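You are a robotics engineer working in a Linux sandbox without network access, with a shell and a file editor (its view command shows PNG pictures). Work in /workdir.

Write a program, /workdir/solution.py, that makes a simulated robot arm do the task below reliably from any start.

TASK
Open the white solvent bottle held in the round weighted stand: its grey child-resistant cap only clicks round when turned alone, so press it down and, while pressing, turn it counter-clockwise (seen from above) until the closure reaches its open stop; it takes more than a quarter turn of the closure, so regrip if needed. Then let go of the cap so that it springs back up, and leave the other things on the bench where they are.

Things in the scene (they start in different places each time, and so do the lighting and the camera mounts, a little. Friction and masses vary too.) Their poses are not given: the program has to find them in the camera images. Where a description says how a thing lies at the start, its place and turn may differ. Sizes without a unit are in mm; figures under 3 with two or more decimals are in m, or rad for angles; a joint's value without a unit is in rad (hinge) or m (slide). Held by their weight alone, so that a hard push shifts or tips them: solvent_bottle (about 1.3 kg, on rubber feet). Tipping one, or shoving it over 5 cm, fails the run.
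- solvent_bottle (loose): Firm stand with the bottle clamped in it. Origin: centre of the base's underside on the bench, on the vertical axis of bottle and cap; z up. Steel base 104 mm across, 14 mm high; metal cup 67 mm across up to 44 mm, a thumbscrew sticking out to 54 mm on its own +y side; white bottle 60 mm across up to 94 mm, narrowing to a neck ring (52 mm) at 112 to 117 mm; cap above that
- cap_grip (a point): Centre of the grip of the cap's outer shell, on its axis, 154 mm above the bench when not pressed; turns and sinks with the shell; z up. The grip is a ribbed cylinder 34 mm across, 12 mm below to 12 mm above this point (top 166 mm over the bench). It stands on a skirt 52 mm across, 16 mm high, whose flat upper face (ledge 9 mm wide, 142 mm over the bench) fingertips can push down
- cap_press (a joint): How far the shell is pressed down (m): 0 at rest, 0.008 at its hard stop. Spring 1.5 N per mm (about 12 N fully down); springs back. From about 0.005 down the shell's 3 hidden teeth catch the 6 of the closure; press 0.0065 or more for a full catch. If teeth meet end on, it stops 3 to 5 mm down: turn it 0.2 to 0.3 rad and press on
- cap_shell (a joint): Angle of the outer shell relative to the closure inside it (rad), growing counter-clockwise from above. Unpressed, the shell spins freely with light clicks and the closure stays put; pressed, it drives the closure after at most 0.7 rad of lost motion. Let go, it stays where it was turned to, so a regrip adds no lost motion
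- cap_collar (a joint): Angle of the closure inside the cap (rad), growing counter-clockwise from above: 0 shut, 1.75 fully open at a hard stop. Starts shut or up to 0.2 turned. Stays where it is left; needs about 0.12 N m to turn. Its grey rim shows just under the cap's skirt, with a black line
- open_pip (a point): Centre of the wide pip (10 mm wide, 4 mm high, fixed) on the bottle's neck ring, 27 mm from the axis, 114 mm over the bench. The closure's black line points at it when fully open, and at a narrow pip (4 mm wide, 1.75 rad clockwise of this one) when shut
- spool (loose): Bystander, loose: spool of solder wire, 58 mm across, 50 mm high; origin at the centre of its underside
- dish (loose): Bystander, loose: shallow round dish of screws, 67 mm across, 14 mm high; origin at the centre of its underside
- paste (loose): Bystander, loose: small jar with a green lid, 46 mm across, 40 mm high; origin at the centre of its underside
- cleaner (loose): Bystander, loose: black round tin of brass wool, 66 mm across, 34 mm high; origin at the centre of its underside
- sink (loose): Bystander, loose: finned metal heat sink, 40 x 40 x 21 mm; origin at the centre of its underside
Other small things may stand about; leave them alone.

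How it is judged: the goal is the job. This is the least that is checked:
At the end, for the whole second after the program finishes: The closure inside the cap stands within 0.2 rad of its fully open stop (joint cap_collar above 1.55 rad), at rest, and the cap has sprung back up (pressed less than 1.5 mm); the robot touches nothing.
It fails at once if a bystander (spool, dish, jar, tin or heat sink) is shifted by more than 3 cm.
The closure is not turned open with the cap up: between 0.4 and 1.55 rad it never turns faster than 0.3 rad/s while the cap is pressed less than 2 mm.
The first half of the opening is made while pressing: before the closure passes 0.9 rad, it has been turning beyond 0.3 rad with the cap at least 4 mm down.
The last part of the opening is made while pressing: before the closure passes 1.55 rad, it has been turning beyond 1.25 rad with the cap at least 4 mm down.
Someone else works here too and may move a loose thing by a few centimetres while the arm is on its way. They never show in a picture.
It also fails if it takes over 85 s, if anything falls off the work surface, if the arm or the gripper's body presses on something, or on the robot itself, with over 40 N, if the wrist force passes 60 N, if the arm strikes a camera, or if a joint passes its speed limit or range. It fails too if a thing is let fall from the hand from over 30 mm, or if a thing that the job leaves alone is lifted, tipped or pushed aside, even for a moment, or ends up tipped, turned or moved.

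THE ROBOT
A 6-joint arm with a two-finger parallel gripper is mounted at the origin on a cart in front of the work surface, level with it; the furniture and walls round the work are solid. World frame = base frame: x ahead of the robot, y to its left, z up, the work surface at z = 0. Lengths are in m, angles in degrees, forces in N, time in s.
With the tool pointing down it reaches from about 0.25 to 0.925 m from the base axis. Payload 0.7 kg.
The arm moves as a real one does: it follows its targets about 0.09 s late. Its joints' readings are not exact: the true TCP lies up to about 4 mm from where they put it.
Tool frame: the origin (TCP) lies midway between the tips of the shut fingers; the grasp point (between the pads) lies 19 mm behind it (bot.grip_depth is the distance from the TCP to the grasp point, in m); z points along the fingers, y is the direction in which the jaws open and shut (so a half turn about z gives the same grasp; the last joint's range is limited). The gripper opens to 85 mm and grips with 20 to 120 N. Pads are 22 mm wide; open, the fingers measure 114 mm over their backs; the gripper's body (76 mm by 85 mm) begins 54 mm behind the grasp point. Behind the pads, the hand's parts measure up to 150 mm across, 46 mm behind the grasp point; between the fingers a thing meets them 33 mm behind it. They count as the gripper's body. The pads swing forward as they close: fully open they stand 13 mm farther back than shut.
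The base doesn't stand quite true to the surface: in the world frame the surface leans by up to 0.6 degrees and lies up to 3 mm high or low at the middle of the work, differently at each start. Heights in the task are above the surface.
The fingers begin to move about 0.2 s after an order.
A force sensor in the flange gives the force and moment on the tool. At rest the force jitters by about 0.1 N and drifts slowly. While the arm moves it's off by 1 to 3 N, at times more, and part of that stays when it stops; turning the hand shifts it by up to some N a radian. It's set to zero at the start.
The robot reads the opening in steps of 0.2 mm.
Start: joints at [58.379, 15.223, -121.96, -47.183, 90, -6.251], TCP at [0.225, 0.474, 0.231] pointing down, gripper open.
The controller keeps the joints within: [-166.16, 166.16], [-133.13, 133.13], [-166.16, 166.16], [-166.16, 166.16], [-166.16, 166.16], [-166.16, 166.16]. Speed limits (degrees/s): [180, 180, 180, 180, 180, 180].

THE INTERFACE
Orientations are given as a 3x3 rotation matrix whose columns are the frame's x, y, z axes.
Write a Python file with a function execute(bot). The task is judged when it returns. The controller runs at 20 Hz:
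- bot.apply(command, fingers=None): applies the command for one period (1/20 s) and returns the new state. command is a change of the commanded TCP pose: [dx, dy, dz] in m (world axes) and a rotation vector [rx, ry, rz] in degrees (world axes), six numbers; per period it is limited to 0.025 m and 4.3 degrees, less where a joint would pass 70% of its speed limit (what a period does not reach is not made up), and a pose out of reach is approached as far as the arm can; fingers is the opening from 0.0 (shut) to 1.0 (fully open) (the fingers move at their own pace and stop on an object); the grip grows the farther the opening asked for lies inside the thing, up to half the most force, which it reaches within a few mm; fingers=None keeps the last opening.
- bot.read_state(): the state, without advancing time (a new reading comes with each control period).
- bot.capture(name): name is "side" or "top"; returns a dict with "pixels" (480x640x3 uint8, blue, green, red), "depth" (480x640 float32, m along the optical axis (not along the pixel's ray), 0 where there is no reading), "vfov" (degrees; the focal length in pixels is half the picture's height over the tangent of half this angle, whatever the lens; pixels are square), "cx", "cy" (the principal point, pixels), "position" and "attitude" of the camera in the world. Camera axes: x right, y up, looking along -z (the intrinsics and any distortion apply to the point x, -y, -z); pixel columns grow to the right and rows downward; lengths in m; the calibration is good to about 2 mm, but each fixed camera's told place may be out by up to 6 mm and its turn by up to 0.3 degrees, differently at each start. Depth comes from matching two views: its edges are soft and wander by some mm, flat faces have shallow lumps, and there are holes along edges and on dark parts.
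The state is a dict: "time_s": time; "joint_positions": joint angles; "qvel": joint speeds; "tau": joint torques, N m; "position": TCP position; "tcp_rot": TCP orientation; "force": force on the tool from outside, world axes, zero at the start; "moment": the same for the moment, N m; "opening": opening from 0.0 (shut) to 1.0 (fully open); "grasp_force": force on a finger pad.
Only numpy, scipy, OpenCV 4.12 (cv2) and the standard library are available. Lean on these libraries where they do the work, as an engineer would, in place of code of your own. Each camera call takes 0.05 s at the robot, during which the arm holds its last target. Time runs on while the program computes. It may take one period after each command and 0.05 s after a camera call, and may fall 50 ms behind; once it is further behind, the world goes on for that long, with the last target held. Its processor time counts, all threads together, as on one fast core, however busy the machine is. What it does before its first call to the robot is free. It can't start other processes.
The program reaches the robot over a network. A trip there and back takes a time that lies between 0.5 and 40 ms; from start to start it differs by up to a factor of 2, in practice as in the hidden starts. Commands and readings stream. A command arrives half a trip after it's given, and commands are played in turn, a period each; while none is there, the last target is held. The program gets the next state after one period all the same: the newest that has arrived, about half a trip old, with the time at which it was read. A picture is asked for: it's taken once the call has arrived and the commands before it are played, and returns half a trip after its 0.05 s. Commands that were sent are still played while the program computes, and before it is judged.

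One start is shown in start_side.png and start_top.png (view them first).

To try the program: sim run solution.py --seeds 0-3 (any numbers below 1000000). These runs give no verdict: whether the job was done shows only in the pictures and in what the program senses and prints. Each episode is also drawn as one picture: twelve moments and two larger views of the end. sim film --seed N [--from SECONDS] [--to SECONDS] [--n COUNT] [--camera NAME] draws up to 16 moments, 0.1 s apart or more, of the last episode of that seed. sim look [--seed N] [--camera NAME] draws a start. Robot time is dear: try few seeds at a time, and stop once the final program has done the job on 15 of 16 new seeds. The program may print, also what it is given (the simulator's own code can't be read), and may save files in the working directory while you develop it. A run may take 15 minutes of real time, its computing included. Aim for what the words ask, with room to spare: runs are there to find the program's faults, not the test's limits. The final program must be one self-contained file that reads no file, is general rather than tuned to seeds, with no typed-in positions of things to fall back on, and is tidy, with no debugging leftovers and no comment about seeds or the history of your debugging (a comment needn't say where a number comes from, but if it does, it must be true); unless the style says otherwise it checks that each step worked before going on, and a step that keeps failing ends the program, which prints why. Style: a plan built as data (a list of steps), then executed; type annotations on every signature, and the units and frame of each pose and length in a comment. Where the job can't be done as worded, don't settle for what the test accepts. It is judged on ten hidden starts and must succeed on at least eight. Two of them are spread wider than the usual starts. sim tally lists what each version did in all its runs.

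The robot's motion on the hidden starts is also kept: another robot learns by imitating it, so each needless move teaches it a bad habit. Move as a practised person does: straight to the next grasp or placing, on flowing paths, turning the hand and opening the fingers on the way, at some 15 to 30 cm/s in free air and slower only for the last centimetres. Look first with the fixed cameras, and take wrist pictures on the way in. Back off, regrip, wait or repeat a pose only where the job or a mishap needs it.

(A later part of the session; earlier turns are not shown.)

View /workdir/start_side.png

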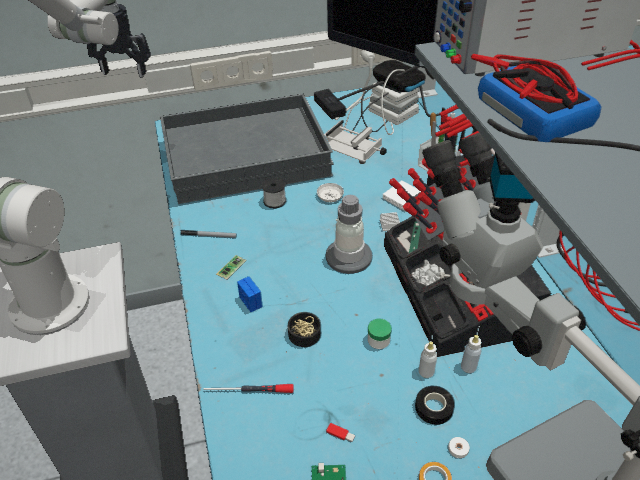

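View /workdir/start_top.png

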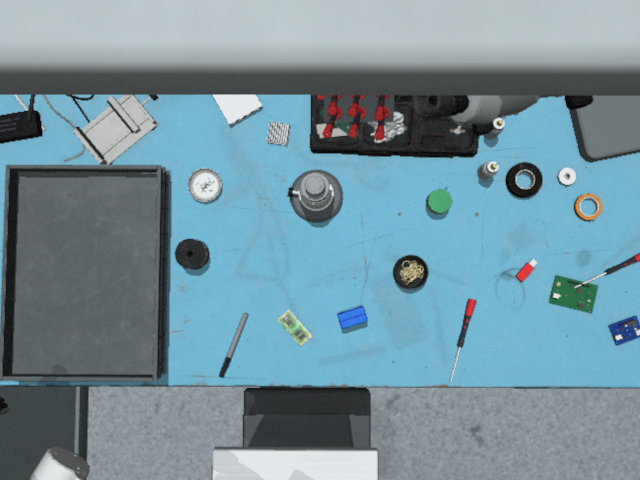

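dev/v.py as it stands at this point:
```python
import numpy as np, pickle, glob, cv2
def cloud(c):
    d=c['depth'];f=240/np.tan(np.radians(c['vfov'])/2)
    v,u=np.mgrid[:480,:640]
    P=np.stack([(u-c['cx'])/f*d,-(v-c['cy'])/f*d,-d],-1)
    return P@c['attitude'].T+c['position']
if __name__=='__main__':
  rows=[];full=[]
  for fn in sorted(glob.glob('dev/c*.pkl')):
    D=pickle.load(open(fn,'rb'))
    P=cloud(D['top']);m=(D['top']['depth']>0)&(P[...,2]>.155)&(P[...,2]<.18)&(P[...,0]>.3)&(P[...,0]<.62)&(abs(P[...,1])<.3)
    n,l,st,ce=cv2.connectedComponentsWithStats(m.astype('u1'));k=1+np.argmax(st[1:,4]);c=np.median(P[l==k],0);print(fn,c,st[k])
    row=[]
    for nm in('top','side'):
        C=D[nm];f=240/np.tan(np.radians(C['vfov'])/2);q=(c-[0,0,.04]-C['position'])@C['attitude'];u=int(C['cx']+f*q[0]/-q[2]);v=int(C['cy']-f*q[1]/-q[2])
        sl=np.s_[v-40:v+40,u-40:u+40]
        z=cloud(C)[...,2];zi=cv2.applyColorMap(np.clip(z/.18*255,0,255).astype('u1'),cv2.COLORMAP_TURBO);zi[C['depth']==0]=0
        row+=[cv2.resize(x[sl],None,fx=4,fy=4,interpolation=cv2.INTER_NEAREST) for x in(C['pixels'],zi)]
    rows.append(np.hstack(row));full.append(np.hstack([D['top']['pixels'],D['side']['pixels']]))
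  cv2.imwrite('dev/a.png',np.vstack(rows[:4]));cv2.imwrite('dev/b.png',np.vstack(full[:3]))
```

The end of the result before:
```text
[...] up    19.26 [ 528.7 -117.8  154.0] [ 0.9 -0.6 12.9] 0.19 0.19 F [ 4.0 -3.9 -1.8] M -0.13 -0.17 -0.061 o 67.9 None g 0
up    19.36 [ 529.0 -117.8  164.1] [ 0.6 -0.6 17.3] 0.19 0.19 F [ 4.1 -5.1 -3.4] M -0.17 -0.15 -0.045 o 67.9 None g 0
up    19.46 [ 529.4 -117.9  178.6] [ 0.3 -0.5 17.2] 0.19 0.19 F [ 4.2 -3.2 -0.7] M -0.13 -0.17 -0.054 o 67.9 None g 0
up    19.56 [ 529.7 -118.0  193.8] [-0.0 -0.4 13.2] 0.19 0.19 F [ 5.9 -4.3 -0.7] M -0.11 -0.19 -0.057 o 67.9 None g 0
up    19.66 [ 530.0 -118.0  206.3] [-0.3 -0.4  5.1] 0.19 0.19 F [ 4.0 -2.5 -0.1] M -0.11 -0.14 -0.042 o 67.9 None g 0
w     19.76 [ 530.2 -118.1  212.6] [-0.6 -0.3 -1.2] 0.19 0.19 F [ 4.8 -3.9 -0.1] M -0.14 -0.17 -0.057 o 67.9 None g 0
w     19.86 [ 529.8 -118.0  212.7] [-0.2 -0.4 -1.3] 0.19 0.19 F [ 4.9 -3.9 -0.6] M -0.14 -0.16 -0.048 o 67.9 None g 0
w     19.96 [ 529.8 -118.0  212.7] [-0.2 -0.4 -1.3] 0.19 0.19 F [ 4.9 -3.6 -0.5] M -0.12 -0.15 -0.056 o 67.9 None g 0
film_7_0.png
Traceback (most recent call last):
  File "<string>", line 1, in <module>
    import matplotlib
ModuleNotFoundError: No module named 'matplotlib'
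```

View /workdir/pics/film_7_0.png

```bash
cd /workdir; cat > dev/iv.py <<'E'
import pickle,numpy as np,sys,cv2
sys.path.insert(0,'dev')
from v import cloud
L,I=pickle.load(open(sys.argv[1],'rb'))
c=[l for l in L if l['opening']<.45][0]['position']
cols=[]
for C in [I[int(k)] for k in sys.argv[2].split(',')]:
    f=240/np.tan(np.radians(C['vfov'])/2);q=(c+[0,0,.08]-C['position'])@C['attitude'];u=int(C['cx']+f*q[0]/-q[2]);v=int(C['cy']-f*q[1]/-q[2])
    sl=np.s_[max(v-80,0):v+80,u-55:u+55]
    z=cloud(C)[...,2];zi=cv2.applyColorMap(np.clip(z/.45*255,0,255).astype('u1'),cv2.COLORMAP_TURBO);zi[C['depth']==0]=0
    cols.append(np.vstack([cv2.resize(x[sl],None,fx=4,fy=4,interpolation=cv2.INTER_NEAREST) for x in(C['pixels'],zi)]))
cv2.imwrite('dev/a.png',np.hstack(cols))
E
python3 dev/iv.py dev/exp.pk 2,3,4,6
```

View /workdir/dev/a.png

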